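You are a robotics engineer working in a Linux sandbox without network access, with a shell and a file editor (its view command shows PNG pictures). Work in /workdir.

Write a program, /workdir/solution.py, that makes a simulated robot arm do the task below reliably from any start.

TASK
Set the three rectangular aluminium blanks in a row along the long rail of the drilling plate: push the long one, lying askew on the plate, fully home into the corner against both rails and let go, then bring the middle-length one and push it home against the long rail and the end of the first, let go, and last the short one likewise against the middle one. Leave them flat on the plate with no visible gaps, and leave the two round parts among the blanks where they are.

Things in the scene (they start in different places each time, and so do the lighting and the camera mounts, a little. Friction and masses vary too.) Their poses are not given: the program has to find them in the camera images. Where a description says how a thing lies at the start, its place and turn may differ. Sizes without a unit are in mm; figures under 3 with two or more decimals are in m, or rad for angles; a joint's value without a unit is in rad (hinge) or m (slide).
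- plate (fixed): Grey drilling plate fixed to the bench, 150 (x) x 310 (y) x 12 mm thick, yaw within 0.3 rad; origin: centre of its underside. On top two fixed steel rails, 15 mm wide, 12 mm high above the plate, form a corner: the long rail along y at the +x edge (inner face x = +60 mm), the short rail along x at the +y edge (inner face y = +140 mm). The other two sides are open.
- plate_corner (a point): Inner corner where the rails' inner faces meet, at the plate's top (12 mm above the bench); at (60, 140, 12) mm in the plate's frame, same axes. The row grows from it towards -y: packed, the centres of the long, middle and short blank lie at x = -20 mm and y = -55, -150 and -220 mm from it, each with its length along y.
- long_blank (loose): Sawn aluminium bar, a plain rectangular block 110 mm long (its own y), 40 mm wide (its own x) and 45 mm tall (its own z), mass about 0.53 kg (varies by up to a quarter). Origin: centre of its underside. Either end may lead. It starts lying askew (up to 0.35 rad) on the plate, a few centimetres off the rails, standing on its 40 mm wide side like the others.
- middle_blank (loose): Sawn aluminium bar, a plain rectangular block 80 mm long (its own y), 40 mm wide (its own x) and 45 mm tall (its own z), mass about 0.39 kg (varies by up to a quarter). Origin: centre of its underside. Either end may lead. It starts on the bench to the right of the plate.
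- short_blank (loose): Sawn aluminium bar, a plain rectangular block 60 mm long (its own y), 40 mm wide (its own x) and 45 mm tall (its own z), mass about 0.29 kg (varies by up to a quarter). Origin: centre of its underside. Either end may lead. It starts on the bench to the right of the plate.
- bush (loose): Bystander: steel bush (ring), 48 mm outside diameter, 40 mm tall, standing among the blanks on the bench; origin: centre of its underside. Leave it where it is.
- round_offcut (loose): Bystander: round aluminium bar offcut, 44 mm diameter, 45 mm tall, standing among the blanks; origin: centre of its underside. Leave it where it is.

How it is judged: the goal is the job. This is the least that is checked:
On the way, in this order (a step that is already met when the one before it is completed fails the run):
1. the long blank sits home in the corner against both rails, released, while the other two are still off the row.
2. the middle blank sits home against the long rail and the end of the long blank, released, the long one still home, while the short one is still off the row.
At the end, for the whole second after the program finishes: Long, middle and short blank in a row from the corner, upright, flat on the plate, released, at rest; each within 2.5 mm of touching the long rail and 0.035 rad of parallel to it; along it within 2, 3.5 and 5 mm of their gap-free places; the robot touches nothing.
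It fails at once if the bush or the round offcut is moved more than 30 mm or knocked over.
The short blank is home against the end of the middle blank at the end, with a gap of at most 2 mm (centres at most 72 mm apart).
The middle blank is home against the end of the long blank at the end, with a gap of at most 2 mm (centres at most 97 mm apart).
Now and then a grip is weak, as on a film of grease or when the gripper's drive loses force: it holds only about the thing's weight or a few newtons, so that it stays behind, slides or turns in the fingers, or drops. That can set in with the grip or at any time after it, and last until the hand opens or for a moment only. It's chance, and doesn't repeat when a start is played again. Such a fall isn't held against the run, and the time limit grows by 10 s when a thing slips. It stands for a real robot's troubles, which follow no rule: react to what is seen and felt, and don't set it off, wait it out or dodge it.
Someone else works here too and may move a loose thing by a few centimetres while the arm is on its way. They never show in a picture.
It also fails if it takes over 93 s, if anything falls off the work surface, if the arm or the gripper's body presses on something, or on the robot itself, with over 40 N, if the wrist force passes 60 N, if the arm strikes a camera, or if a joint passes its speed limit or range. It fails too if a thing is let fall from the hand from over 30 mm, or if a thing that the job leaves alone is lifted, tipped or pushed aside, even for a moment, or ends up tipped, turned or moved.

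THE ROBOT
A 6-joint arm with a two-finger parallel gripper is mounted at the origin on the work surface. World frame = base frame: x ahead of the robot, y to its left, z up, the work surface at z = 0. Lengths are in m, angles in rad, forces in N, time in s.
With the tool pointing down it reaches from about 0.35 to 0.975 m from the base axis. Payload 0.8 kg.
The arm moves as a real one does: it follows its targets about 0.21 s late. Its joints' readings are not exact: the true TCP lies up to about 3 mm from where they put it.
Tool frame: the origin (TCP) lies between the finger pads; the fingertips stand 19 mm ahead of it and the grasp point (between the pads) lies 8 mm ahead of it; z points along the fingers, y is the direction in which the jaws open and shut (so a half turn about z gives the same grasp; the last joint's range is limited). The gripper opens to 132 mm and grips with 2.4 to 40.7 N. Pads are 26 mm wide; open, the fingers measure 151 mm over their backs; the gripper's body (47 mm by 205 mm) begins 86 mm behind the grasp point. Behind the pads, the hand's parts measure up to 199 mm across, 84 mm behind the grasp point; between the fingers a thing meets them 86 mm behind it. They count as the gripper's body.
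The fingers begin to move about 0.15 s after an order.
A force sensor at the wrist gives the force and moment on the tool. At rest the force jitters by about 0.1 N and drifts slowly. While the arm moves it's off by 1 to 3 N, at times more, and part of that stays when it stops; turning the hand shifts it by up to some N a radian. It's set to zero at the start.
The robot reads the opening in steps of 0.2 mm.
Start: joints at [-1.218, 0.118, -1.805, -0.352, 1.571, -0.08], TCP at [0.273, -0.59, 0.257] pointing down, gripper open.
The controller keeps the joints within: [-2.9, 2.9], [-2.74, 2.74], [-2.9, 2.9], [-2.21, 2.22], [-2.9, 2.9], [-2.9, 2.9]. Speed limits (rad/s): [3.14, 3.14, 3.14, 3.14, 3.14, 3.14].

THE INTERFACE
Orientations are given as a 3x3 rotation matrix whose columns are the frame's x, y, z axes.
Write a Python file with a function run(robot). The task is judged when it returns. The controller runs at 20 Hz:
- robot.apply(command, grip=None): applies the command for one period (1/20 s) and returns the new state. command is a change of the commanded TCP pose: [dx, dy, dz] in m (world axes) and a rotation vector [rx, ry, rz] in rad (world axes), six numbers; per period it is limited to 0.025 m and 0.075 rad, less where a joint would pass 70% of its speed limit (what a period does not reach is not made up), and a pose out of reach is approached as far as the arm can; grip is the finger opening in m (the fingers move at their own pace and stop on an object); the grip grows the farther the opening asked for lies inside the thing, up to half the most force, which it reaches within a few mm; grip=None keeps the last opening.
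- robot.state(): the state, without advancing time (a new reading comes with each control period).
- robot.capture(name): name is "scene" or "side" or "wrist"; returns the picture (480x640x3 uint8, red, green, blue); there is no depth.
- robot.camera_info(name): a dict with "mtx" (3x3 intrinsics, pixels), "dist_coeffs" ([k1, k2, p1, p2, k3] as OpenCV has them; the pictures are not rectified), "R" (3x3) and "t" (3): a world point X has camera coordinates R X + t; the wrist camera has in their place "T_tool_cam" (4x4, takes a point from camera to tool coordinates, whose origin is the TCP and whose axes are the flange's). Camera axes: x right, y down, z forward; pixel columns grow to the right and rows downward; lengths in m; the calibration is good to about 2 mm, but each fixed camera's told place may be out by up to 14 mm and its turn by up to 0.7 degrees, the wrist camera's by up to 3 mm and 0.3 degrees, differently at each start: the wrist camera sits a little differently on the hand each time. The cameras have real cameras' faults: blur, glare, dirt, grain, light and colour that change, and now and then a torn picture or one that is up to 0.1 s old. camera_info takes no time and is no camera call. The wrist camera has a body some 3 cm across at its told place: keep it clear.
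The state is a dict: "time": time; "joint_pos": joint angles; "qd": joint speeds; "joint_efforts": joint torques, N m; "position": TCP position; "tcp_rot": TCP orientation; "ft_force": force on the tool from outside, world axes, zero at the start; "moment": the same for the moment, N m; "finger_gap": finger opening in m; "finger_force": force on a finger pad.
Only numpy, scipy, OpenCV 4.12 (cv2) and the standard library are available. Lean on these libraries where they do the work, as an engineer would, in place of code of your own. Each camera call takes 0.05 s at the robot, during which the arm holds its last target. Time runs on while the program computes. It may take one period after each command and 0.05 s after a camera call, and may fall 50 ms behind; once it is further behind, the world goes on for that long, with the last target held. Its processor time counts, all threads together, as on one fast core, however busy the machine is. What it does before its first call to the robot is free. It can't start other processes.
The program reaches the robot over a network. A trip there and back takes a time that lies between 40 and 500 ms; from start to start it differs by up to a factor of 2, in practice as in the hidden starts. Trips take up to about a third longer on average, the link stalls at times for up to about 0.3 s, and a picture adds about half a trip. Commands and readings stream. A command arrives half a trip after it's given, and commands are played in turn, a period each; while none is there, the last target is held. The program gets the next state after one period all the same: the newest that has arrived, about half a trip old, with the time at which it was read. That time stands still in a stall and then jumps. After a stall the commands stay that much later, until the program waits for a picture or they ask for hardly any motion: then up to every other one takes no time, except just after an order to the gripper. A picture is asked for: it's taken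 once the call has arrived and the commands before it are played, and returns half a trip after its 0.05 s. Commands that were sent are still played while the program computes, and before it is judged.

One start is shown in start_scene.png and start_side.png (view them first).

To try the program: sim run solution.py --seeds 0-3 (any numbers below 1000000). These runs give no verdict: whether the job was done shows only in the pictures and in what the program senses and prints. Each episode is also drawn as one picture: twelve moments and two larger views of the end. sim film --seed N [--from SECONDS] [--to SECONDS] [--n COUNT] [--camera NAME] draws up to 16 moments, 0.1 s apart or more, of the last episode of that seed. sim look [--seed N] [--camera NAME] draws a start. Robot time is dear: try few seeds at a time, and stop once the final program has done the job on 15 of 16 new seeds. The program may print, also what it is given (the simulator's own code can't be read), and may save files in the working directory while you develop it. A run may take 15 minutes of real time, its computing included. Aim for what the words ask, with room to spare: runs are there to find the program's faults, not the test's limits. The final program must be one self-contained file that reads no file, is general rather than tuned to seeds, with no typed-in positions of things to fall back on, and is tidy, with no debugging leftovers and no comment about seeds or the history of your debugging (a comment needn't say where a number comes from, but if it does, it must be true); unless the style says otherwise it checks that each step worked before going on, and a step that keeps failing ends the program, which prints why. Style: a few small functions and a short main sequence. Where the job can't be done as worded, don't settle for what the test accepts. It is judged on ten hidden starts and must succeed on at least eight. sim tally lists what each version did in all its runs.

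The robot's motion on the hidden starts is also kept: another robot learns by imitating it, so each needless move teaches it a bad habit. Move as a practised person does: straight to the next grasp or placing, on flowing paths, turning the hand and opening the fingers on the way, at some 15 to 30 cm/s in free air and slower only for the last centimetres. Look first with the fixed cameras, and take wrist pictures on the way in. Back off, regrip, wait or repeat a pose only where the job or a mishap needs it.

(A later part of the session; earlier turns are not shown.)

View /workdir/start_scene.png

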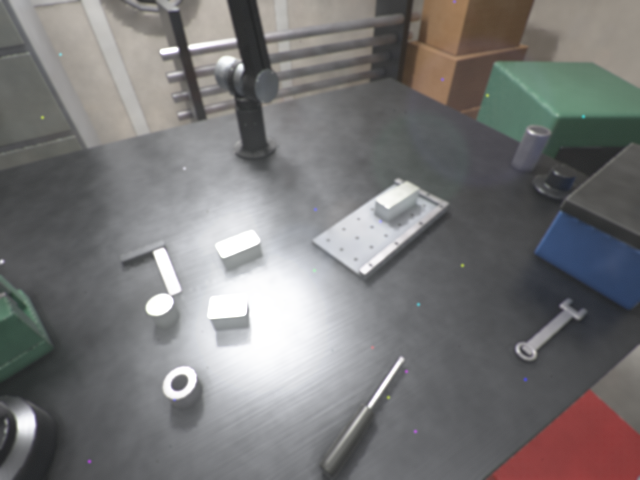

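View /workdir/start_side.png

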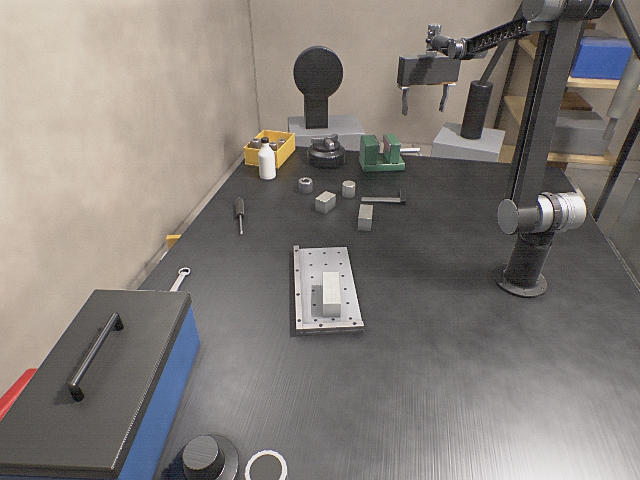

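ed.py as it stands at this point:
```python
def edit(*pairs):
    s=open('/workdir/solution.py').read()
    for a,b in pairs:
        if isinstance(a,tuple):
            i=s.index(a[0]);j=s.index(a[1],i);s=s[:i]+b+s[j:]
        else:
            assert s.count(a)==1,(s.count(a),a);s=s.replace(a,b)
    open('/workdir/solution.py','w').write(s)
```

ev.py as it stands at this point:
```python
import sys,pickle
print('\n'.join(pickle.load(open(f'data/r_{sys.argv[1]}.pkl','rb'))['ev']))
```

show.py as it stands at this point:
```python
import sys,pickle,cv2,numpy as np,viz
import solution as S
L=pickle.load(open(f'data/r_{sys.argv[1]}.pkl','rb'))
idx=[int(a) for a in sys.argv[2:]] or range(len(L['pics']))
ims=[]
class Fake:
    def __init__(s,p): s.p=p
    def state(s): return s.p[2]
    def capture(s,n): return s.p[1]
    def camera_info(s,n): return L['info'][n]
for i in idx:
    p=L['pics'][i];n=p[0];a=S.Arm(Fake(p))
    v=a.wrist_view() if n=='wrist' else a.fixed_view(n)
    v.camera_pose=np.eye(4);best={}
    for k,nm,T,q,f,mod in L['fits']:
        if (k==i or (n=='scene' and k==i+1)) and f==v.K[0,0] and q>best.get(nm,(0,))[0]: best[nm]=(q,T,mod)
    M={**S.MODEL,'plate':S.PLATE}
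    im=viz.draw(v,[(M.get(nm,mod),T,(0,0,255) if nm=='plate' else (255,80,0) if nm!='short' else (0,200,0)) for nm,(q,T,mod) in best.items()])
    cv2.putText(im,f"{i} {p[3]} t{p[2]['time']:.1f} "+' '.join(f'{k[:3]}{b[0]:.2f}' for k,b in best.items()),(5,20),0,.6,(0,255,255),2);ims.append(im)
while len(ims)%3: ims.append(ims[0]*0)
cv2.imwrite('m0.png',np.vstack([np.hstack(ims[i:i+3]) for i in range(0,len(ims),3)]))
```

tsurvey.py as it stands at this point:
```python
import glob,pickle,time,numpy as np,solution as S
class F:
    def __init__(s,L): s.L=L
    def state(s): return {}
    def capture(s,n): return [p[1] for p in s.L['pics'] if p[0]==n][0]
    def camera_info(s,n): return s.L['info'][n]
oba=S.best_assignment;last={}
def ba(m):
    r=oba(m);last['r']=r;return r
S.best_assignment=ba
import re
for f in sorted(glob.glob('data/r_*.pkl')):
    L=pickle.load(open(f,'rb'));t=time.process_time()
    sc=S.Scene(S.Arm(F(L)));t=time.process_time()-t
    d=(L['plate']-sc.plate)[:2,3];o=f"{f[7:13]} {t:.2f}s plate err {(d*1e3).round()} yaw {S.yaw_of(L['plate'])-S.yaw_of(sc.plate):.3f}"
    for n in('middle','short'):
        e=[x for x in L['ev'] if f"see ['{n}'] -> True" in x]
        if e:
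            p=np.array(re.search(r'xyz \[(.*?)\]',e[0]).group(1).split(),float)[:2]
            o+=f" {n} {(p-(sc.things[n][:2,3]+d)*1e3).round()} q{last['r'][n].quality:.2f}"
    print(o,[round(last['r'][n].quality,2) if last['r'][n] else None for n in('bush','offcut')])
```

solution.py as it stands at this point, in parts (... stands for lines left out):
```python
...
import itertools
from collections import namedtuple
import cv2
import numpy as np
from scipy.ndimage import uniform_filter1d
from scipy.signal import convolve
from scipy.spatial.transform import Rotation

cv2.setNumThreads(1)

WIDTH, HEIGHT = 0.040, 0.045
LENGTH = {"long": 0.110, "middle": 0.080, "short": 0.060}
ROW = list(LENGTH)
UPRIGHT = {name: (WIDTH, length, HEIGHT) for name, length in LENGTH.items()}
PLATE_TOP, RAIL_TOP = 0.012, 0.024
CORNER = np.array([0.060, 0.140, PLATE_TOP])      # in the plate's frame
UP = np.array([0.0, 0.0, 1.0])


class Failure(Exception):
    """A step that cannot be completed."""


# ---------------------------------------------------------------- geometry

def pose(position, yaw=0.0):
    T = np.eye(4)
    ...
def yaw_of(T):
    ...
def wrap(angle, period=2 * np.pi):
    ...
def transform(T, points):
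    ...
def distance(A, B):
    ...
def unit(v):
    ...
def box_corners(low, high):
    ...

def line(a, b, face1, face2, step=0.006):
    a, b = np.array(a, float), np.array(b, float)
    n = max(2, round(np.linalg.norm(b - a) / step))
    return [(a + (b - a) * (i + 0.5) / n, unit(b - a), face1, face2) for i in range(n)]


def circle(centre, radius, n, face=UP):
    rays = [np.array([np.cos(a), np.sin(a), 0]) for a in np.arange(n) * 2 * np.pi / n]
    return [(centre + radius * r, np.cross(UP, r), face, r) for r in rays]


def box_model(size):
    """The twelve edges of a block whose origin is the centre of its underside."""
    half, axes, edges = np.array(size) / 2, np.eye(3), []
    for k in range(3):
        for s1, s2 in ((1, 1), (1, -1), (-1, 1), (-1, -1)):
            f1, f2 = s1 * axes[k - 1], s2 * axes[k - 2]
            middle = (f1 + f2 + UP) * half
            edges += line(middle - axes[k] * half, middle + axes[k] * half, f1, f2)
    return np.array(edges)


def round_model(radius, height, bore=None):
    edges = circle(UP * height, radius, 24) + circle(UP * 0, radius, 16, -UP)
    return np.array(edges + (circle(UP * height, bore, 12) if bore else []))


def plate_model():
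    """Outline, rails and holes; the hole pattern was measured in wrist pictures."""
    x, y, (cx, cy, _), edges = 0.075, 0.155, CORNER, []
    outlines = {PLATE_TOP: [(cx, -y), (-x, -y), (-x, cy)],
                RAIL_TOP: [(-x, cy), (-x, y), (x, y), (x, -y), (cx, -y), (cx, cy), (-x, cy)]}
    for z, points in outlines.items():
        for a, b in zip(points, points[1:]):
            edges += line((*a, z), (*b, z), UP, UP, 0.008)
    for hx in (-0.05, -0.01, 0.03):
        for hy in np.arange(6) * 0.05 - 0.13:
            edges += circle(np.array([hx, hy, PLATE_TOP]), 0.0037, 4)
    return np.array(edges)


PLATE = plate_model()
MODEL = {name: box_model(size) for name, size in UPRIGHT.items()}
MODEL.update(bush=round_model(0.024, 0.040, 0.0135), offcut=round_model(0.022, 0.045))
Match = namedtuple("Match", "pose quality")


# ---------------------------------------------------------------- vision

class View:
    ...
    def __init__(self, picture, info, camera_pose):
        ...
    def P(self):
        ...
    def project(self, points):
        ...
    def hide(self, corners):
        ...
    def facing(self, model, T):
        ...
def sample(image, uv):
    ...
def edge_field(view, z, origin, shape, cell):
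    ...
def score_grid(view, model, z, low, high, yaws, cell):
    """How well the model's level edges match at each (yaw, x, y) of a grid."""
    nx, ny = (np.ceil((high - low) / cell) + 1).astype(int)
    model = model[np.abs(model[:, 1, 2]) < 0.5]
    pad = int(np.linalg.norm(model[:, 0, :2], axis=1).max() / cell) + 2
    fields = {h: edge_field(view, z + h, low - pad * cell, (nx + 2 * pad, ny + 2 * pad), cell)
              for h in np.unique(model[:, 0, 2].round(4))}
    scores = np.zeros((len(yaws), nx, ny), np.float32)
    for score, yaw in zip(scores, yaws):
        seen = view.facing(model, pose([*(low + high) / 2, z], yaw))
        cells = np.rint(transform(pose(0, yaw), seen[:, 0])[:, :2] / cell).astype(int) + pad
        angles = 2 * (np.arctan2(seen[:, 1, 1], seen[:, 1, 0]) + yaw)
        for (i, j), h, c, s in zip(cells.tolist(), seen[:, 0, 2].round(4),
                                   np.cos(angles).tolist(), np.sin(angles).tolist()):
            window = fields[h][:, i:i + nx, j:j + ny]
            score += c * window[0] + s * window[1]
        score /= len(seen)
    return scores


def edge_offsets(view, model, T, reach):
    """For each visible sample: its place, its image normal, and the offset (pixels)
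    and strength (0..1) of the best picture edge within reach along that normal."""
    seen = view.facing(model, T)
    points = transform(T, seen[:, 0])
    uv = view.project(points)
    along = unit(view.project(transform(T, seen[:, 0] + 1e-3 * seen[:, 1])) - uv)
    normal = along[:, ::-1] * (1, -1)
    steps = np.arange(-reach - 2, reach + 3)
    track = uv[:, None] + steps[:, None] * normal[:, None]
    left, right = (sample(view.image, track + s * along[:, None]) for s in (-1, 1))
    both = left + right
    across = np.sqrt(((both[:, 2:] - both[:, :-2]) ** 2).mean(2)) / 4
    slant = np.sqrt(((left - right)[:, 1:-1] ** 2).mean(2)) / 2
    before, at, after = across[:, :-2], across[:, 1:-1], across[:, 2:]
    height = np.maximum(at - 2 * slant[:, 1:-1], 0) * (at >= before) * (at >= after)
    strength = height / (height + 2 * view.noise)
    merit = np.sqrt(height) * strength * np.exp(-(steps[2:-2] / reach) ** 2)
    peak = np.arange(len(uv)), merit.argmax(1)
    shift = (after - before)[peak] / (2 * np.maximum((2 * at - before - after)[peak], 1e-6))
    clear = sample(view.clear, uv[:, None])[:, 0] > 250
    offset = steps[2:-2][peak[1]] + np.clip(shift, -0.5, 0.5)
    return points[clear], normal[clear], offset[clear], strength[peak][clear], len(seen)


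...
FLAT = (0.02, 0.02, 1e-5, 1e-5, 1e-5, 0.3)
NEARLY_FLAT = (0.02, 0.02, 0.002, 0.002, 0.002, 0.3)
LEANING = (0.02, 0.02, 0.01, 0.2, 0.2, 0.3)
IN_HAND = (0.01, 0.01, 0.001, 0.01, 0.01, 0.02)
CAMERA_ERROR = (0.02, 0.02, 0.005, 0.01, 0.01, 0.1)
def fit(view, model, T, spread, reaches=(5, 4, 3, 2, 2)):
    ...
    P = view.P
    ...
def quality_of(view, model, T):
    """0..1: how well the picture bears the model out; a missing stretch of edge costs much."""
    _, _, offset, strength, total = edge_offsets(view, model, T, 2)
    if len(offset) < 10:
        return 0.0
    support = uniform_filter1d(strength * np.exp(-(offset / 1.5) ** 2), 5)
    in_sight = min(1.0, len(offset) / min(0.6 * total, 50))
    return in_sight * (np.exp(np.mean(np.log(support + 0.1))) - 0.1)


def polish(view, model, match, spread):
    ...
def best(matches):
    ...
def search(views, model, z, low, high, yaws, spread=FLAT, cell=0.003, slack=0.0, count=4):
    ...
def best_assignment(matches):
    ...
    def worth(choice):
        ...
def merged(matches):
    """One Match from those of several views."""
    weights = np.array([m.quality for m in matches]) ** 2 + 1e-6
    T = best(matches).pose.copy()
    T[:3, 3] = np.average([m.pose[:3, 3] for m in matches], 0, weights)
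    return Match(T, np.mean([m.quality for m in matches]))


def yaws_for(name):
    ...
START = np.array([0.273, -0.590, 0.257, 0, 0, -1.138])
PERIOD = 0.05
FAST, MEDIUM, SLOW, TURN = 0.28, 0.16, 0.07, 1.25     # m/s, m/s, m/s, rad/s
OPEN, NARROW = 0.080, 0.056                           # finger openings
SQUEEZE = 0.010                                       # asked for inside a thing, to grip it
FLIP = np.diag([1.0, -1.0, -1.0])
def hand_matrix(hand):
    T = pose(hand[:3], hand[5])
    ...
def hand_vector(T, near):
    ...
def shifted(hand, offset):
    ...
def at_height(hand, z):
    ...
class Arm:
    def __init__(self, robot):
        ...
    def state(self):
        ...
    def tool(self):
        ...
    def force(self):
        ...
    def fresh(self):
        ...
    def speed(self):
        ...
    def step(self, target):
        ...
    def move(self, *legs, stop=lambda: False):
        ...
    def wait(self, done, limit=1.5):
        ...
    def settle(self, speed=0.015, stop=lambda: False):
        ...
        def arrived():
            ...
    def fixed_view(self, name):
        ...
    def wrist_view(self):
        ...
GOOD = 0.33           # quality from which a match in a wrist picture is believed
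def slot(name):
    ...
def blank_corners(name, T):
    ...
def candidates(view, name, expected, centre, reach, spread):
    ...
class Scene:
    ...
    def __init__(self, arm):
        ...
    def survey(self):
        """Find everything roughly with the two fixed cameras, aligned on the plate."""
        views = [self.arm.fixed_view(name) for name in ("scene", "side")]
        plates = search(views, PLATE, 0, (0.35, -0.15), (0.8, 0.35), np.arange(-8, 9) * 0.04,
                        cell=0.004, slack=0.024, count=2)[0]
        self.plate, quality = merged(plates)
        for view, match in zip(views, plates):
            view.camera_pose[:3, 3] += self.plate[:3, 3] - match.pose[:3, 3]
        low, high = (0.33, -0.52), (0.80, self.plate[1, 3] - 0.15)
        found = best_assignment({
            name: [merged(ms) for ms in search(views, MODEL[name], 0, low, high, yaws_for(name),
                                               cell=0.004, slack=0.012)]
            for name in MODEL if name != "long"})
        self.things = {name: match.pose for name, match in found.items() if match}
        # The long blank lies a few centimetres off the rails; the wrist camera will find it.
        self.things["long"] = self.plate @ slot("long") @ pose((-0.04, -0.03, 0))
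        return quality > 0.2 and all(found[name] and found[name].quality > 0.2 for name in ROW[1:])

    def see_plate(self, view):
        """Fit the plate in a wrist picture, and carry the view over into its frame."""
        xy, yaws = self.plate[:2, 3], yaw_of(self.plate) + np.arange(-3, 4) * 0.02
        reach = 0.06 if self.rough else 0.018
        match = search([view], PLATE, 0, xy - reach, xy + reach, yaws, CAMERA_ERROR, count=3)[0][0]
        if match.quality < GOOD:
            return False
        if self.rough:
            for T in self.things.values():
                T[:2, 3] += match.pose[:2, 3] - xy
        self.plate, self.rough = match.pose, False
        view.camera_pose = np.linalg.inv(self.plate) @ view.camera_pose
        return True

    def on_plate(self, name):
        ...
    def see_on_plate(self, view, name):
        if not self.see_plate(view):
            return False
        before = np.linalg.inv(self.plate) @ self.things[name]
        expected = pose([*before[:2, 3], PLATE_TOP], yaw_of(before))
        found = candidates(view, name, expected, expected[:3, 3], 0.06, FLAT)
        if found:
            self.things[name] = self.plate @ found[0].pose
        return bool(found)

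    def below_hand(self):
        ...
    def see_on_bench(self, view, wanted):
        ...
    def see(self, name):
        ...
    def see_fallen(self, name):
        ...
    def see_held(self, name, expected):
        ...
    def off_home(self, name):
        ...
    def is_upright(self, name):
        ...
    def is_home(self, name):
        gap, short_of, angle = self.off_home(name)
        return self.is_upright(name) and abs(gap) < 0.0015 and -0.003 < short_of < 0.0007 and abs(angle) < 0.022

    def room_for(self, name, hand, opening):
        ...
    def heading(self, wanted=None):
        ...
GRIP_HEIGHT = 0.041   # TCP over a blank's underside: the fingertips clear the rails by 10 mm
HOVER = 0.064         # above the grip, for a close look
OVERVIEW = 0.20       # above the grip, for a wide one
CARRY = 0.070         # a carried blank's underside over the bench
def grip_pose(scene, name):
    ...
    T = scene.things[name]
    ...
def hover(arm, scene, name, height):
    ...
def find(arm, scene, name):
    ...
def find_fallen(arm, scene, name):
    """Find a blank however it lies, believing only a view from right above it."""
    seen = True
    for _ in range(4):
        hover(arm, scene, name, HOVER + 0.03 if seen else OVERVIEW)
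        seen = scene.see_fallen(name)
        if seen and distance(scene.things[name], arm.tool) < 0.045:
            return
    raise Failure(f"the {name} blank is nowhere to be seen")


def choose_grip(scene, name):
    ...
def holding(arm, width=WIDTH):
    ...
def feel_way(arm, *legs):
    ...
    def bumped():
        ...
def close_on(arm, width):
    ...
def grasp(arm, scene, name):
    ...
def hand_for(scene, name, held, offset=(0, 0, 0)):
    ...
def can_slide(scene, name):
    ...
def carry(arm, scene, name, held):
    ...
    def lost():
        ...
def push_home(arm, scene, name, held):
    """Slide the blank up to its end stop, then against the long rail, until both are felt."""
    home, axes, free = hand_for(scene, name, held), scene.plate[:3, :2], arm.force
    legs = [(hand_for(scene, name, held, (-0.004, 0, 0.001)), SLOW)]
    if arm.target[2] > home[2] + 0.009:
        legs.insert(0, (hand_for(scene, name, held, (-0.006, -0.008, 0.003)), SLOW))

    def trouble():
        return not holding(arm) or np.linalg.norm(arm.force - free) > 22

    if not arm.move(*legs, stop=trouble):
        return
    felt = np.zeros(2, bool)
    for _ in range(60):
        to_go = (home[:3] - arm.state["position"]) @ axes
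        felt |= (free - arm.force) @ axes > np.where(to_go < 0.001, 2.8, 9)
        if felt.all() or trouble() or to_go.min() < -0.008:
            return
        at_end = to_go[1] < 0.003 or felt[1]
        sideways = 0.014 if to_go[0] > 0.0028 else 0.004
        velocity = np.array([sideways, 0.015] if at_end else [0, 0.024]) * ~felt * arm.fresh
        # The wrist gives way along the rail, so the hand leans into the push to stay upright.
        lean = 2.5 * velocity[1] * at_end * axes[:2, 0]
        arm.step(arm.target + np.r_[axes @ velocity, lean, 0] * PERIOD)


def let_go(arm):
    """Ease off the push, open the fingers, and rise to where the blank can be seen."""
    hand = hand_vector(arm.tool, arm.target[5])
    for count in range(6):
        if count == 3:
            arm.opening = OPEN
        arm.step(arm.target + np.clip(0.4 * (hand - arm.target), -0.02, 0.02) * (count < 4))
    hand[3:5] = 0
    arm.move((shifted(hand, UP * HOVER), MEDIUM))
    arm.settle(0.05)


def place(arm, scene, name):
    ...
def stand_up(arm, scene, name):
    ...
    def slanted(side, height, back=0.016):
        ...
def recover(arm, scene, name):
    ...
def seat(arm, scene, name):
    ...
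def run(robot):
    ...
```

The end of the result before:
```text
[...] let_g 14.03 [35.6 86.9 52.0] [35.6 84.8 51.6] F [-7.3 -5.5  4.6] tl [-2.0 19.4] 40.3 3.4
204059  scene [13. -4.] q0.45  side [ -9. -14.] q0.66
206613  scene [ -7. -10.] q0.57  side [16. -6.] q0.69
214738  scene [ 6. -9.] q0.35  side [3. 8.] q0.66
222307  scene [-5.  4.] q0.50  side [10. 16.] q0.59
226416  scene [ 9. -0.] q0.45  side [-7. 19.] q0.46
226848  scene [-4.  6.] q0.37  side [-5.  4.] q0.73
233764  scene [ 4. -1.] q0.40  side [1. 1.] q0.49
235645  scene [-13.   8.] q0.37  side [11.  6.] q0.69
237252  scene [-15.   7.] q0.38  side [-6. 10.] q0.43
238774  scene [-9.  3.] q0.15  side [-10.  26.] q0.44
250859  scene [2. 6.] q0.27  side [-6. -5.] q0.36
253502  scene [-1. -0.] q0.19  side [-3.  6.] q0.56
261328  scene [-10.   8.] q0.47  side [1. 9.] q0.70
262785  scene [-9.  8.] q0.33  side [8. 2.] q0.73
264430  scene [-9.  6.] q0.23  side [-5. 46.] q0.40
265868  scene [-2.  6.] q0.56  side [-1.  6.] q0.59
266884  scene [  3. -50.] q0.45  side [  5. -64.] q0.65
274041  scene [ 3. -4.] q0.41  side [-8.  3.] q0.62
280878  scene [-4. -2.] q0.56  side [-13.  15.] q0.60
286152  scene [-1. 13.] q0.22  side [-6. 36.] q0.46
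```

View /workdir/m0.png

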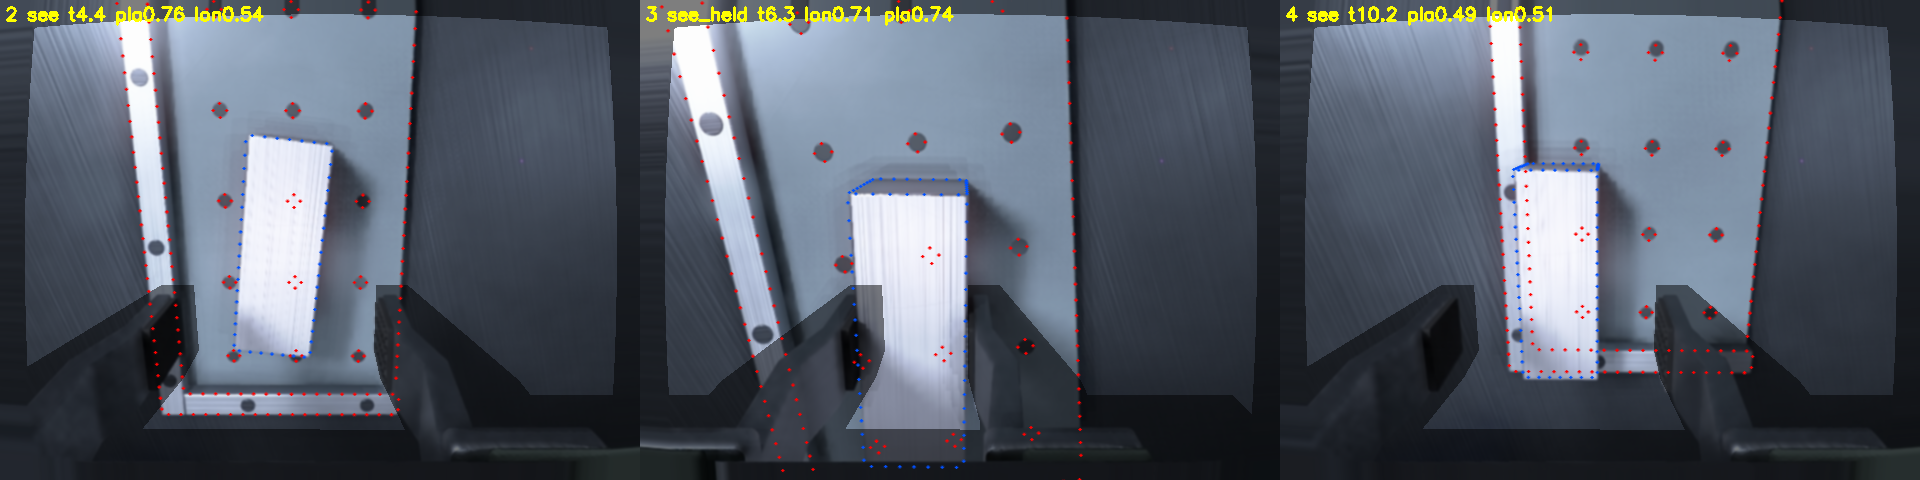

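```bash
cd /workdir; python3 - <<'E'
import pickle,numpy as np,solution as S,glob
class Fake:
    def __init__(s,p,L): s.p,s.L=p,L
    def state(s): return s.p[2]
    def capture(s,n): return s.p[1]
    def camera_info(s,n): return s.L['info'][n]
sc=[(.0675,-.13),(.0675,-.045),(.0675,.045),(.0675,.13),(.02,.1475),(-.055,.1475)];R={c:[] for c in sc}
for f in sorted(glob.glob('data/r_*.pkl')):
    if '266884' in f: continue
    L=pickle.load(open(f,'rb'))
    for i,p in enumerate(L['pics']):
        c=[(q,T) for k,nm,T,q,_,_ in L['fits'] if k==i and nm=='plate']
        if p[0]!='wrist' or not c: continue
        q,T=max(c,key=lambda x:x[0])
        if q<.6: continue
        v=S.Arm(Fake(p,L)).wrist_view();v.camera_pose=np.linalg.inv(T)
        for c in sc:
            m=S.fit(v,np.array(S.circle(np.zeros(3),.0045,24)),S.pose((*c,.024)),(.02,.02,1e-5,1e-5,1e-5,1e-5))
            if m.quality>.6: R[c].append(m.pose[:2,3])
for c in sc: print(c,len(R[c]),(np.median(R[c],0)*1e3).round(1))
from ed import edit
edit(
(("def plate_model","PLATE = plate"),'''def plate_model():
    """Outline, rails, holes and screws; the last two as measured in wrist pictures."""
    x, y, (cx, cy, _), edges = 0.075, 0.155, CORNER, []
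    outlines = {PLATE_TOP: [(cx, -y), (-x, -y), (-x, cy)],
                RAIL_TOP: [(-x, cy), (-x, y), (x, y), (x, -y), (cx, -y), (cx, cy), (-x, cy)]}
    for z, points in outlines.items():
        for a, b in zip(points, points[1:]):
            edges += line((*a, z), (*b, z), UP, UP, 0.008)
    for hole in itertools.product((-0.05, -0.01, 0.03), np.arange(6) * 0.05 - 0.13):
        edges += circle(np.array([*hole, PLATE_TOP]), 0.0037, 6)
    screws = [(0.0675, sy) for sy in (-0.13, -0.045, 0.045, 0.13)] + [(0.02, 0.1475), (-0.055, 0.1475)]
    for screw in screws:
        edges += circle(np.array([*screw, RAIL_TOP]), 0.0045, 8)
    return np.array(edges)


'''),
('''    """One Match from those of several views."""
    weights = np.array([m.quality for m in matches]) ** 2 + 1e-6
''','''    """One Match from those of the scene camera and of the side camera, which is farther off."""
    weights = np.array([m.quality + 1e-3 for m in matches]) * (3, 1)
'''),
(("        # The long blank lies a few","        return quality > 0.2"),'''        middle, yaws = self.plate[:2, 3], yaw_of(self.plate) + np.arange(-5, 6) * 0.09
        self.things["long"] = merged(search(views, MODEL["long"], PLATE_TOP, middle - (0.06, 0.09),
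                                            middle + (0.06, 0.10), yaws, slack=0.003)[0]).pose
'''),
(("        reach = 0.06 if self.rough","        if match.quality < GOOD:"),'''        reach = 0.036 if self.rough else 0.015
        found = search([view], PLATE, 0, xy - reach, xy + reach, yaws, CAMERA_ERROR, count=3)
        # The holes repeat, so of two like matches the nearer is believed.
        T = max((m for m, in found), key=lambda m: m.quality - 4 * distance(m.pose, self.plate)).pose
        match = best([fit(view, PLATE, T @ pose(UP * z), CAMERA_ERROR, (7, 5, 4, 3, 2, 2))
                      for z in (-0.005, 0, 0.005)])
'''),
("expected[:3, 3], 0.06, FLAT)","expected[:3, 3], self.below_hand()[1] / 2, FLAT)"),
("(-0.004, 0, 0.001)","(-0.004, 0, 0.0005)"),
(("        # The wrist gives way","def let_go"),'''        # The wrist gives way: backwards along the rail, and downwards across it.
        lean = 2.5 * velocity[1] * at_end * axes[:2, 0]
        arm.step(arm.target + np.r_[axes @ velocity + UP * velocity[0] / 2, lean, 0] * PERIOD)


'''),
(("    for count in range(6):","    hand[3:5] = 0"),'''    for _ in range(4):
        arm.step(arm.target + np.clip(0.45 * (hand - arm.target), -0.02, 0.02))
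    arm.wait(lambda: abs(arm.force @ arm.tool[:3, 0]) < 7, 0.6)
    arm.opening = OPEN
    for _ in range(3):
        arm.step(arm.target)
'''),
("short_of < 0.0007","short_of < 0.0008"))
E
cat > treplay.py <<'E'
import glob,pickle,time,numpy as np,solution as S,re
class F:
    def __init__(s,L): s.L=L;s.i=2
    def state(s): return s.L['pics'][s.i][2]
    def capture(s,n): return s.L['pics'][{'scene':0,'side':1}.get(n,s.i)][1]
    def camera_info(s,n): return s.L['info'][n]
for f in sorted(glob.glob('data/r_*.pkl')):
    L=pickle.load(open(f,'rb'));r=F(L);a=S.Arm(r);t=time.process_time()
    sc=S.Scene(a);t1=time.process_time();p0=sc.plate.copy();l0=sc.things['long'].copy()
    ok=sc.see('long');t2=time.process_time()
    print(f[7:13],f"{t1-t:.2f} {t2-t1:.2f}",ok,'plate',((sc.plate-p0)[:2,3]*1e3).round(),'vs log',((sc.plate-L['plate'])[:2,3]*1e3).round(),'long',((sc.things['long']-l0)[:2,3]*1e3).round(),round(S.wrap(S.yaw_of(l0)-S.yaw_of(sc.things['long']),np.pi),2),end=' ')
    o=[]
    for i,p in enumerate(L['pics']):
        if p[3]=='see' and i>2 and L['pics'][i-1][3]=='see_held':
            r.i=i;loc=S.transform(np.linalg.inv(sc.plate),p[2]['position'])
            n=min(S.ROW,key=lambda n:abs(S.slot(n)[1,3]-loc[1]));sc.things[n]=sc.plate@S.slot(n);a.history.append(p[2])
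            o.append((sc.see(n),(sc.off_home(n)*1e3).round(1)))
    print(' '.join(f"{'' if k else 'NO'}({x[0]},{x[1]},{x[2]:.0f})" for k,x in o))
E
python3 treplay.py
```

```text
(0.0675, -0.13) 58 [  67.9 -130. ]
(0.0675, -0.045) 43 [ 67.9 -45.2]
(0.0675, 0.045) 35 [68.  45.4]
(0.0675, 0.13) 13 [ 67.9 130.6]
(0.02, 0.1475) 19 [ 20.1 148.1]
(-0.055, 0.1475) 16 [-55.3 147.9]
204059 0.86 0.19 True plate [-6. 10.] vs log [-0.  3.] long [-5. 11.] -0.01 (-0.1,-0.0,2) (0.2,-0.2,-2) (0.1,-0.5,11)
206613 0.78 0.17 True plate [-0. 10.] vs log [-0.  1.] long [ 1. 11.] 0.01 (0.1,0.0,5) (0.0,-0.5,7) (-0.1,-0.7,4)
214738 0.95 0.22 True plate [-5.  2.] vs log [0. 1.] long [-5.  2.] 0.02 (-0.5,0.1,3) (-0.8,-1.7,0) (-0.4,-0.1,-6)
222307 0.93 0.19 True plate [ 0. -6.] vs log [-1.  2.] long [-0. -5.] 0.01 (-0.5,-0.5,3) (-0.8,-0.9,-13) (-0.6,-1.2,-17)
226416 0.74 0.18 True plate [-5. -3.] vs log [-0.  1.] long [-4. -3.] 0.02 (0.2,-0.1,-3) (0.1,-0.7,4) (0.2,-0.8,5)
226848 0.93 0.22 True plate [ 4. -0.] vs log [0. 5.] long [3. 2.] -0.01 (-1.0,-0.5,-10) (-0.8,-1.1,-11) (-0.5,-0.9,-13)
233764 0.88 0.20 True plate [-2.  2.] vs log [1. 1.] long [-2.  2.] -0.02 (-0.3,-0.5,-1) (-0.7,-1.2,-9) (-0.5,-1.2,-8)
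235645 1.06 0.36 False plate [ 5. -6.] vs log [-0.  1.] long [ 5. -6.] 0.0 (-0.7,-1.4,6) (-0.8,-1.5,5) (-0.6,-0.5,3)
237252 0.90 0.20 True plate [12. -6.] vs log [0. 2.] long [15. -7.] -0.0 (-0.1,-0.1,4) (-0.1,-0.6,9) (0.1,-0.7,14)
238774 0.90 0.20 True plate [ 1. -9.] vs log [1. 3.] long [11. -7.] 0.01 (0.2,-0.6,-3) (-0.0,-0.7,-2) (0.3,-0.7,-0)
250859 0.84 0.18 True plate [-0. -2.] vs log [-0.  0.] long [-3.  1.] 0.02 (0.3,-1.1,-3) (-0.0,-0.8,-4) (0.2,-0.9,4)
253502 0.87 0.18 True plate [ 1. -2.] vs log [-0.  1.] long [ 6. -6.] 0.01 (0.1,-0.5,-3) (-0.1,-0.8,-3) (0.6,-0.6,-5)
261328 0.85 0.20 True plate [ 7. -8.] vs log [1. 1.] long [ 6. -8.] 0.01 (-0.4,-0.0,2) (-0.4,-0.6,-2) (0.0,-0.7,5)
262785 0.93 0.21 True plate [ 3. -5.] vs log [1. 0.] long [ 3. -6.] 0.01 (-0.6,0.1,1) (-0.9,-0.3,-0) (-0.5,-0.4,-2)
264430 0.94 0.21 True plate [  7. -15.] vs log [0. 1.] long [  5. -15.] 0.02 (0.3,-0.5,-2) (0.2,-1.1,7) (0.3,-0.8,12)
265868 0.88 0.20 True plate [ 2. -6.] vs log [0. 1.] long [  1. -11.] -0.02 (0.2,-0.2,-1) (0.1,-0.7,-0) (0.4,-0.8,8)
266884 0.90 0.20 True plate [-8.  5.] vs log [ -4. -49.] long [-9.  5.] 0.02 (1.5,1.1,22) (0.6,0.3,-4) (0.3,0.2,-7) (0.2,0.2,-8) (0.1,0.2,-6) (0.1,0.2,-6)
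274041 0.88 0.20 True plate [1. 2.] vs log [ 0. -0.] long [-0.  5.] -0.04 (0.1,-0.3,-0) (0.1,-0.9,2) (0.3,-1.0,6)
280878 0.79 0.18 True plate [ 7. -1.] vs log [0. 1.] long [ 6. -2.] 0.01 (-0.4,0.1,4) (-0.7,0.0,3) (-0.7,-0.3,-0) (-0.2,-0.5,3)
286152 0.93 0.19 True plate [  5. -15.] vs log [0. 1.] long [  9. -19.] 0.0 (0.3,-0.4,2) (0.1,-0.8,5) (1.7,1.6,-16) (0.4,-0.9,12)
```

```bash
cd /workdir; python3 ev.py 235645 | head -3; python3 show.py 235645 2 4 7; python3 - <<'E'
import cProfile,pstats,pickle,solution as S,numpy as np
class F:
    def __init__(s,L): s.L=L;s.i=2
    def state(s): return s.L['pics'][s.i][2]
    def capture(s,n): return s.L['pics'][{'scene':0,'side':1}.get(n,s.i)][1]
    def camera_info(s,n): return s.L['info'][n]
L=pickle.load(open('data/r_235645.pkl','rb'));a=S.Arm(F(L))
p=cProfile.Profile();p.enable();sc=S.Scene(a);p.disable();pstats.Stats(p).sort_stats('tottime').print_stats(6)
of=S.fit
def fit(v,m,T,*a):
    r=of(v,m,T,*a);print(len(m),(r.pose[:3,3]*1e3).round(1),round(S.yaw_of(r.pose),3),round(r.quality,2));return r
S.fit=fit;sc.see_on_plate(a.wrist_view(),'long')
E
```

View /workdir/m0.png

```text
  0.0-  0.7 survey [] -> True 
  4.7-  5.0 see ['long'] -> True xyz [567.7 161.   12.7] R2 [-0.001  0.     1.   ] off [53.  26.8 19.7]
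  0.7-  5.0 find ['long'] -> None 
         113046 function calls (112421 primitive calls) in 0.928 seconds

   Ordered by: internal time
   List reduced from 189 to 6 due to restriction <6>

   ncalls  tottime  percall  cumtime  percall filename:lineno(function)
       12    0.419    0.035    0.624    0.052 /workdir/solution.py:172(score_grid)
       48    0.077    0.002    0.077    0.002 {warpPerspective}
      264    0.045    0.000    0.151    0.001 /workdir/solution.py:192(edge_offsets)
       44    0.028    0.001    0.239    0.005 /workdir/solution.py:225(fit)
       26    0.026    0.001    0.026    0.001 {GaussianBlur}
      794    0.023    0.000    0.023    0.000 {remap}


326 [564.7 101.2   1.6] -0.272 0.69
326 [568.6 115.4   1. ] -0.274 0.19
326 [564.7 101.2   1.5] -0.272 0.69
326 [564.7 101.2   1.6] -0.272 0.68
326 [564.7 101.2   1.7] -0.272 0.68
326 [564.7 101.2   1.8] -0.272 0.68
132 [-12.1  56.3  12. ] 0.033 0.31
132 [26.8 57.6 12. ] 0.022 0.31
132 [27.3 37.4 12. ] 0.019 0.35
132 [-11.7  42.8  12. ] 0.037 0.33
132 [27.4 76.2 12. ] -0.003 0.17
132 [26.9  2.9 12. ] -0.015 0.21
132 [-12.2  56.4  12. ] 0.034 0.31
132 [25.7 37.2 12. ] 0.004 0.25
132 [29.  37.8 12. ] 0.035 0.2
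132 [27.4 32.4 12. ] 0.019 0.33
132 [27.4 35.  12. ] 0.022 0.29
132 [27.2 39.6 12. ] 0.022 0.28
132 [27.2 40.9 12. ] 0.023 0.26
```

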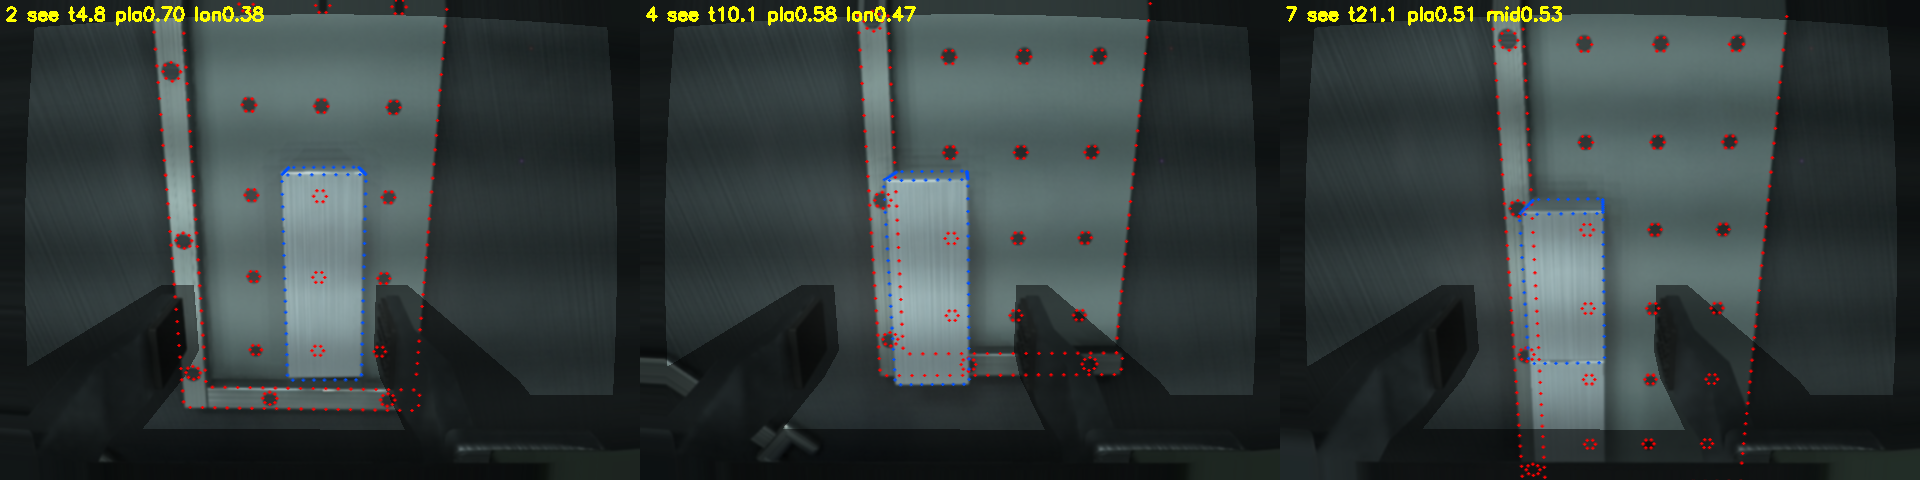

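```bash
cd /workdir; python3 - <<'E'
from ed import edit
edit(("np.exp(-(offset / 1.5) ** 2)","np.exp(-(offset / SIG) ** 2)"),("edge_offsets(view, model, T, 2)","edge_offsets(view, model, T, QR)"),
("UP = np.array([0.0, 0.0, 1.0])\n","UP = np.array([0.0, 0.0, 1.0])\nSIG, QR, CHAMFER, NK = 1.5, 2, 0.0, 2\n"),("height + 2 * view.noise","height + NK * view.noise"),
("middle = (f1 + f2 + UP) * half\n","middle = (f1 + f2 + UP) * half - (f1 + f2) * (1, 1, 0) * CHAMFER * (UP @ (f1 + f2) > 0)\n"))
E
cat > bench.py <<'E'
import glob,pickle,numpy as np,solution as S,sys
from multiprocessing import Pool
class Fake:
    def __init__(s,p,L): s.p,s.L=p,L
    def state(s): return s.p[2]
    def capture(s,n): return s.p[1]
    def camera_info(s,n): return s.L['info'][n]
C=[]
for f in sorted(glob.glob('data/r_*.pkl')):
    if '266884' in f or '286152' in f: continue
    L=pickle.load(open(f,'rb'))
    for i,p in enumerate(L['pics']):
        if p[3]!='see': continue
        c=[(q,T,nm) for k,nm,T,q,_,_ in L['fits'] if k==i and nm in S.LENGTH]
        pl=[(q,T) for k,nm,T,q,_,_ in L['fits'] if k==i and nm=='plate']
        q,T,nm=max(c,key=lambda x:x[0])
        v=S.Arm(Fake(p,L)).wrist_view();T=v.camera_pose@T
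        if pl:
            P=v.camera_pose@max(pl,key=lambda x:x[0])[1];v.camera_pose=np.linalg.inv(P)@v.camera_pose;T=np.linalg.inv(P)@T
        C.append((f[7:13],i,v,nm,T,bool(pl)))
def run(par):
    S.SIG,S.QR,S.CHAMFER,S.NK=par;M={n:S.box_model(s) for n,s in S.UPRIGHT.items()};R=[];H=[]
    for f,i,v,nm,T,pl in C:
        sp=S.FLAT if pl else S.NEARLY_FLAT
        t=S.polish(v,M[nm],S.fit(v,M[nm],T,sp),sp)
        fs=[m.quality for m, in S.search([v],M[nm],.012*pl,T[:2,3]-.06,T[:2,3]+.06,S.yaws_for(nm),sp,count=8) if S.distance(m.pose,T)>.008]
        R.append((t.quality,max(fs+[0])))
        if pl and S.distance(t.pose,S.slot(nm))<.004: H.append([*(S.slot(nm)-t.pose)[:2,3],S.wrap(S.yaw_of(t.pose),np.pi)])
    R=np.array(R);H=np.array(H)*1e3
    return f"{par} true {np.percentile(R[:,0],[0,5,50]).round(2)} false {np.percentile(R[:,1],[50,95,100]).round(2)} margin {np.sort(R[:,0]-R[:,1])[:4].round(2)} home {H.mean(0).round(2)} sd {H.std(0).round(2)}"
if __name__=='__main__':
    print(len(C))
    with Pool(4) as p:
        for r in p.map(run,eval(sys.argv[1])): print(r)
E
OMP_NUM_THREADS=1 OPENBLAS_NUM_THREADS=1 python3 bench.py "[(s,r,c,k) for s,r in((1.5,2),(2.2,2),(2.5,3)) for c in (0,.0004,.0007) for k in (2,4)]"
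```

```text
111
(1.5, 2, 0, 2) true [0.38 0.46 0.61] false [0.32 0.43 0.53] margin [0.01 0.01 0.04 0.04] home [ 0.02 -0.67  0.53] sd [0.35 0.48 5.47]
(1.5, 2, 0, 4) true [0.34 0.41 0.55] false [0.29 0.39 0.46] margin [0.01 0.03 0.03 0.05] home [ 0.03 -0.7   1.31] sd [0.35 0.51 5.58]
(1.5, 2, 0.0004, 2) true [0.46 0.5  0.65] false [0.34 0.53 0.56] margin [-0.1  -0.01  0.01  0.05] home [ 0.22 -0.35  2.05] sd [0.18 0.43 2.98]
(1.5, 2, 0.0004, 4) true [0.39 0.44 0.58] false [0.31 0.46 0.52] margin [-0.04 -0.02  0.03  0.05] home [ 0.21 -0.34  1.92] sd [0.19 0.43 3.06]
(1.5, 2, 0.0007, 2) true [0.32 0.39 0.61] false [0.34 0.51 0.56] margin [-0.19 -0.01  0.03  0.04] home [ 0.24 -0.36  4.31] sd [0.24 0.49 5.03]
(1.5, 2, 0.0007, 4) true [0.24 0.34 0.53] false [0.31 0.45 0.51] margin [-0.15  0.01  0.02  0.04] home [ 0.23 -0.35  4.13] sd [0.24 0.49 4.73]
(2.2, 2, 0, 2) true [0.46 0.52 0.68] false [0.35 0.48 0.57] margin [-0.05  0.02  0.06  0.08] home [ 0.06 -0.69  1.08] sd [0.34 0.49 5.39]
(2.2, 2, 0, 4) true [0.41 0.45 0.61] false [0.32 0.43 0.49] margin [-0.03  0.01  0.07  0.07] home [ 0.06 -0.7   1.44] sd [0.34 0.49 5.34]
(2.2, 2, 0.0004, 2) true [0.48 0.55 0.7 ] false [0.36 0.55 0.61] margin [-0.13 -0.01  0.    0.07] home [ 0.22 -0.35  2.04] sd [0.19 0.43 3.02]
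(2.2, 2, 0.0004, 4) true [0.42 0.48 0.63] false [0.32 0.47 0.53] margin [-0.06 -0.02  0.02  0.07] home [ 0.21 -0.36  1.89] sd [0.19 0.45 3.05]
(2.2, 2, 0.0007, 2) true [0.42 0.47 0.67] false [0.37 0.53 0.6 ] margin [-0.18 -0.04  0.04  0.07] home [ 0.24 -0.37  4.37] sd [0.24 0.49 4.76]
(2.2, 2, 0.0007, 4) true [0.25 0.39 0.6 ] false [0.35 0.48 0.53] margin [-0.13 -0.02  0.06  0.06] home [ 0.23 -0.38  4.17] sd [0.24 0.49 4.72]
(2.5, 3, 0, 2) true [0.47 0.54 0.69] false [0.36 0.5  0.58] margin [-0.07  0.02  0.07  0.09] home [ 0.06 -0.71  1.13] sd [0.34 0.49 5.38]
(2.5, 3, 0, 4) true [0.42 0.47 0.62] false [0.32 0.44 0.51] margin [-0.05  0.01  0.07  0.08] home [ 0.08 -0.66  1.12] sd [0.33 0.48 5.11]
(2.5, 3, 0.0004, 2) true [0.49 0.56 0.72] false [0.37 0.55 0.62] margin [-0.13 -0.01  0.    0.07] home [ 0.22 -0.36  2.08] sd [0.19 0.43 3.  ]
(2.5, 3, 0.0004, 4) true [0.43 0.49 0.65] false [0.33 0.48 0.54] margin [-0.06 -0.02  0.03  0.07] home [ 0.21 -0.36  1.92] sd [0.19 0.45 3.08]
(2.5, 3, 0.0007, 2) true [0.44 0.53 0.68] false [0.39 0.55 0.61] margin [-0.18 -0.05  0.04  0.08] home [ 0.24 -0.4   4.33] sd [0.24 0.49 4.83]
(2.5, 3, 0.0007, 4) true [0.37 0.44 0.61] false [0.35 0.48 0.54] margin [-0.13 -0.03  0.06  0.07] home [ 0.24 -0.43  4.28] sd [0.24 0.37 4.68]
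```

```bash
cd /workdir; python3 - <<'E'
from ed import edit
edit((("def line(","def circle"),'''def line(a, b, face1, face2, n):
    a, b = np.array(a, float), np.array(b, float)
    return [(a + (b - a) * (i + 0.5) / n, unit(b - a), face1, face2) for i in range(n)]


'''),
(("            middle = (f1","    return np.array(edges)"),'''            on_top = (f1 + f2)[2] > 0
            middle = (f1 + f2 + UP) * half - (f1 + f2) * (1, 1, 0) * CHAMFER * on_top
            edges += line(middle - axes[k] * half, middle + axes[k] * half, f1, f2, NT if on_top else NV if k == 2 else NB)
'''),("UP, UP, 0.008)","UP, UP, round(np.linalg.norm(np.subtract(b, a)) / 0.008))"),
("SIG, QR, CHAMFER, NK = 1.5, 2, 0.0, 2","SIG, QR, CHAMFER, NK, NT, NB, NV = 1.5, 2, 0.0, 2, 12, 8, 5"))
E
sed -i 's/S.NK=par/S.NK,S.NT,S.NB,S.NV=par/' bench.py
OMP_NUM_THREADS=1 OPENBLAS_NUM_THREADS=1 python3 bench.py "[(s,2,c,k,*n) for s in(1.7,) for c in (.0003,.00045) for k in (3,5) for n in ((12,8,5),(12,12,8),(14,6,3))]"
```

```text
111
(1.7, 2, 0.0003, 3, 12, 8, 5) true [0.36 0.53 0.68] false [0.26 0.47 0.61] margin [-0.19  0.09  0.11  0.11] home [ 0.18 -0.36  0.96] sd [0.22 0.4  3.08]
(1.7, 2, 0.0003, 3, 12, 12, 8) true [0.33 0.45 0.63] false [0.26 0.39 0.54] margin [-0.13  0.    0.12  0.13] home [ 0.17 -0.39  1.36] sd [0.22 0.43 3.05]
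(1.7, 2, 0.0003, 3, 14, 6, 3) true [0.37 0.58 0.72] false [0.28 0.58 0.69] margin [-0.28  0.04  0.07  0.07] home [ 0.18 -0.37  1.32] sd [0.21 0.32 3.48]
(1.7, 2, 0.0003, 5, 12, 8, 5) true [0.31 0.45 0.62] false [0.24 0.43 0.55] margin [-0.15  0.09  0.09  0.11] home [ 0.18 -0.36  0.82] sd [0.23 0.4  3.14]
(1.7, 2, 0.0003, 5, 12, 12, 8) true [0.29 0.4  0.57] false [0.22 0.35 0.47] margin [-0.1  -0.    0.11  0.13] home [ 0.17 -0.4   1.34] sd [0.22 0.42 3.04]
(1.7, 2, 0.0003, 5, 14, 6, 3) true [0.32 0.5  0.66] false [0.25 0.55 0.62] margin [-0.22  0.04  0.05  0.06] home [ 0.18 -0.36  1.27] sd [0.22 0.32 3.38]
(1.7, 2, 0.00045, 3, 12, 8, 5) true [0.34 0.52 0.68] false [0.26 0.48 0.62] margin [-0.23  0.11  0.13  0.13] home [ 0.22 -0.35  2.36] sd [0.19 0.35 2.98]
(1.7, 2, 0.00045, 3, 12, 12, 8) true [0.32 0.44 0.63] false [0.25 0.39 0.57] margin [-0.18  0.02  0.12  0.14] home [ 0.22 -0.35  2.23] sd [0.19 0.35 3.08]
(1.7, 2, 0.00045, 3, 14, 6, 3) true [0.34 0.57 0.73] false [0.27 0.58 0.69] margin [-0.31  0.07  0.1   0.12] home [ 0.22 -0.36  2.68] sd [0.19 0.34 3.03]
(1.7, 2, 0.00045, 5, 12, 8, 5) true [0.3  0.46 0.62] false [0.23 0.44 0.55] margin [-0.18  0.1   0.1   0.12] home [ 0.22 -0.35  2.15] sd [0.19 0.35 2.83]
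(1.7, 2, 0.00045, 5, 12, 12, 8) true [0.27 0.39 0.57] false [0.22 0.37 0.51] margin [-0.14  0.02  0.1   0.12] home [ 0.22 -0.36  2.19] sd [0.19 0.35 3.02]
(1.7, 2, 0.00045, 5, 14, 6, 3) true [0.3  0.51 0.67] false [0.25 0.53 0.62] margin [-0.26  0.06  0.09  0.11] home [ 0.21 -0.36  2.54] sd [0.19 0.34 3.01]
```

```bash
cd /workdir; sed -i 's/^    R=np.array(R);/    print([(C[i][0],C[i][1],C[i][3],np.round(r,2)) for i,r in enumerate(R) if r[0]-r[1]<.12 or r[0]<.45]);R=np.array(R);/' bench.py;  python3 bench.py "[(1.7,2,.0004,3,12,8,5)]"; python3 - <<'E'
from ed import edit
edit(("SIG, QR, CHAMFER, NK, NT, NB, NV = 1.5, 2, 0.0, 2, 12, 8, 5\n",""),("/ SIG)","/ 1.7)"),("T, QR)","T, 2)"),("NK * view","3 * view"),
("NT if on_top else NV if k == 2 else NB)","count)"),
("            on_top = (f1 + f2)[2] > 0\n","            on_top = (f1 + f2)[2] > 0\n            count = 12 if on_top else 5 if k == 2 else 8\n"),
("ROW = list(LENGTH)\n","CHAMFER = 0.0004                                  # a blank's top edges show this far inside its sides\nROW = list(LENGTH)\n"),
("""            window = fields[h][:, i:i + nx, j:j + ny]
            score += c * window[0] + s * window[1]
""","""            cv2.scaleAdd(fields[h][0, i:i + nx, j:j + ny], c, score, score)
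            cv2.scaleAdd(fields[h][1, i:i + nx, j:j + ny], s, score, score)
"""),
("        return self.is_upright(name) and abs(gap) < 0.0015 and -0.003 < short_of < 0.0008 and abs(angle) < 0.022",
"        return (self.is_upright(name) and -0.003 < gap < 0.0015 and -0.003 < short_of < 0.001\n                and abs(angle) < 0.02)"))
E
python3 treplay.py; python3 tsurvey.py | cut -c1-170 | sed 's/np.float64//g'
```

```text
111
[('204059', 10, 'short', array([0.4 , 0.61])), ('238774', 2, 'long', array([0.41, 0.17])), ('238774', 4, 'long', array([0.45, 0.22])), ('261328', 13, 'short', array([0.72, 0.61])), ('265868', 2, 'long', array([0.35, 0.2 ])), ('265868', 10, 'short', array([0.59, 0.47])), ('280878', 4, 'long', array([0.42, 0.3 ]))]
(1.7, 2, 0.0004, 3, 12, 8, 5) true [0.35 0.52 0.68] false [0.26 0.48 0.61] margin [-0.22  0.1   0.12  0.12] home [ 0.22 -0.38  1.89] sd [0.19 0.35 2.86]
204059 0.70 0.18 True plate [-6. 10.] vs log [-0.  3.] long [-7. 13.] -0.01 (-0.1,0.1,4) (-0.3,0.3,-2) (-0.1,0.2,0)
206613 0.73 0.17 True plate [-0. 10.] vs log [-0.  1.] long [ 0. 12.] 0.01 (0.3,-0.1,1) (0.2,0.0,-2) (-0.0,-0.0,1)
214738 0.71 0.16 True plate [-5.  2.] vs log [0. 1.] long [-5.  2.] 0.02 (0.0,0.1,0) (-0.1,0.7,-6) (0.2,0.4,-3)
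222307 0.74 0.21 True plate [ 0. -6.] vs log [-1.  2.] long [-0. -5.] 0.01 (-0.1,-0.3,-5) (-0.8,-0.1,3) (-0.1,-0.3,-2)
226416 0.65 0.17 True plate [-5. -4.] vs log [-0.  1.] long [-7. -3.] 0.01 (0.0,-0.1,-1) (0.1,-0.1,-5) (0.2,-0.1,-4)
226848 0.64 0.17 True plate [ 4. -0.] vs log [0. 5.] long [3. 2.] 0.01 (-0.2,-0.3,-4) (-0.2,-0.1,1) (-0.1,-0.9,-1)
233764 0.67 0.16 True plate [-2.  2.] vs log [1. 1.] long [-3.  2.] -0.0 (-0.0,-0.4,2) (-0.3,-0.3,1) (-0.1,-0.5,4)
235645 0.64 0.15 True plate [ 4. -6.] vs log [-0.  1.] long [ 6. -6.] 0.02 (-0.3,-0.7,3) (-0.3,0.3,4) (-0.1,-0.2,4)
237252 0.71 0.17 True plate [12. -6.] vs log [0. 2.] long [13. -6.] 0.0 (-0.0,-0.1,2) (-0.2,0.1,-4) (-0.0,-0.1,1)
238774 0.69 0.17 True plate [ 2. -9.] vs log [1. 3.] long [11. -8.] 0.01 (-0.1,-0.6,-2) (-0.1,-0.0,1) (0.2,-0.1,4)
250859 0.73 0.18 True plate [-0. -2.] vs log [-0.  0.] long [-3.  1.] 0.01 (0.2,-0.8,1) (0.0,-0.9,-2) (0.0,-0.3,2)
253502 0.75 0.19 True plate [ 1. -2.] vs log [-0.  1.] long [-1.  2.] 0.01 (0.1,-0.3,1) (0.1,-0.1,4) (0.5,0.5,-4)
261328 0.70 0.18 True plate [ 7. -8.] vs log [1. 1.] long [ 5. -8.] 0.01 (-0.3,-0.1,1) (-0.5,-0.2,-1) (-0.1,-0.2,4)
262785 0.69 0.19 True plate [ 3. -5.] vs log [1. 0.] long [ 2. -6.] 0.01 (-0.1,-0.0,-3) (-0.3,0.2,1) (-0.2,0.1,2)
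264430 0.80 0.17 True plate [  6. -15.] vs log [0. 1.] long [ 10. -23.] 0.01 (0.1,-0.4,-0) (-0.1,-0.4,0) (0.0,-0.3,7)
265868 0.66 0.16 True plate [ 2. -6.] vs log [0. 1.] long [ 3. -4.] -0.02 (0.2,-0.2,1) (0.2,-0.1,-4) (0.5,0.1,-2)
266884 0.67 0.16 True plate [-8.  5.] vs log [ -4. -49.] long [-8.  4.] 0.02 (1.6,1.3,19) (0.1,-0.1,8) (-0.3,-0.2,6) (-0.1,0.2,-7) (-0.1,0.2,-7) (-0.1,0.2,-10)
274041 0.63 0.19 True plate [1. 2.] vs log [ 0. -0.] long [-0.  5.] -0.02 (0.2,-0.3,3) (0.2,-0.4,6) (0.4,-0.4,4)
280878 0.67 0.17 True plate [ 7. -1.] vs log [0. 1.] long [ 6. -1.] 0.02 (0.0,0.3,3) (-0.2,-0.0,2) (-0.3,0.1,-2) (0.0,-0.0,3)
286152 0.68 0.16 True plate [  5. -15.] vs log [0. 1.] long [  9. -19.] -0.0 (0.4,-0.3,-0) (0.2,-0.6,5) (1.7,1.9,-14) (0.4,-0.0,7)
204059 0.78s plate err [-6.  7.] yaw -0.007 middle [ 7. 13.] q0.53 short [3. 1.] q0.43 [(0.44), (0.49)]
206613 0.75s plate err [0. 9.] yaw -0.015 middle [-5. -6.] q0.47 short [-4. -1.] q0.57 [(0.62), (0.56)]
214738 0.76s plate err [-5.  1.] yaw -0.021 middle [-3. -5.] q0.50 short [-2. -7.] q0.54 [(0.61), (0.59)]
222307 0.73s plate err [ 1. -8.] yaw -0.006 middle [ 17. -13.] q0.50 short [-6. -5.] q0.52 [(0.6), (0.62)]
226416 0.73s plate err [-5. -4.] yaw -0.003 middle [31.  8.] q0.54 short [ -1. -10.] q0.45 [(0.54), (0.61)]
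226848 0.60s plate err [ 4. -5.] yaw -0.007 middle [-16. -26.] q0.46 short [-1.  1.] q0.52 [(0.61), (0.55)]
233764 0.64s plate err [-3.  1.] yaw -0.006 middle [-14.  22.] q0.49 short [ 1. -1.] q0.50 [(0.59), (0.62)]
235645 0.69s plate err [ 4. -7.] yaw -0.015 middle [-7.  0.] q0.42 short [-2. -2.] q0.46 [(0.68), (0.57)]
237252 0.76s plate err [12. -8.] yaw -0.007 middle [-5. -4.] q0.28 short [ 0. -3.] q0.34 [(0.43), (0.52)]
238774 0.67s plate err [  1. -12.] yaw -0.001 middle [13. -1.] q0.46 short [13.  0.] q0.42 [(0.56), (0.47)]
250859 0.72s plate err [-0. -3.] yaw -0.009 middle [-2.  4.] q0.45 short [-2.  2.] q0.40 [(0.52), (0.58)]
253502 0.74s plate err [ 2. -3.] yaw -0.005 middle [-2. -4.] q0.42 short [-1. -2.] q0.39 [(0.56), (0.58)]
261328 0.73s plate err [ 7. -9.] yaw -0.011 middle [-4.  1.] q0.53 short [-1.  2.] q0.54 [(0.54), (0.57)]
262785 0.58s plate err [ 2. -5.] yaw -0.013 middle [-4.  2.] q0.42 short [-4. -2.] q0.36 [(0.64), (0.52)]
264430 0.69s plate err [  6. -16.] yaw -0.017 middle [-22. -22.] q0.44 short [-0. -9.] q0.44 [(0.61), (0.57)]
265868 0.65s plate err [ 2. -6.] yaw -0.000 middle [-4.  5.] q0.42 short [-4.  4.] q0.40 [(0.6), (0.53)]
266884 0.69s plate err [-4. 54.] yaw -0.011 [(0.61), (0.5)]
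274041 0.36s plate err [1. 2.] yaw -0.001 middle [-4. -4.] q0.47 short [-4. -6.] q0.38 [(0.58), (0.54)]
280878 0.37s plate err [ 6. -3.] yaw -0.007 middle [-6. -3.] q0.45 short [-1.  0.] q0.41 [(0.67), (0.67)]
286152 0.37s plate err [  4. -17.] yaw -0.001 middle [ 0. -4.] q0.48 short [-3.  1.] q0.48 [(0.59), (0.54)]
```

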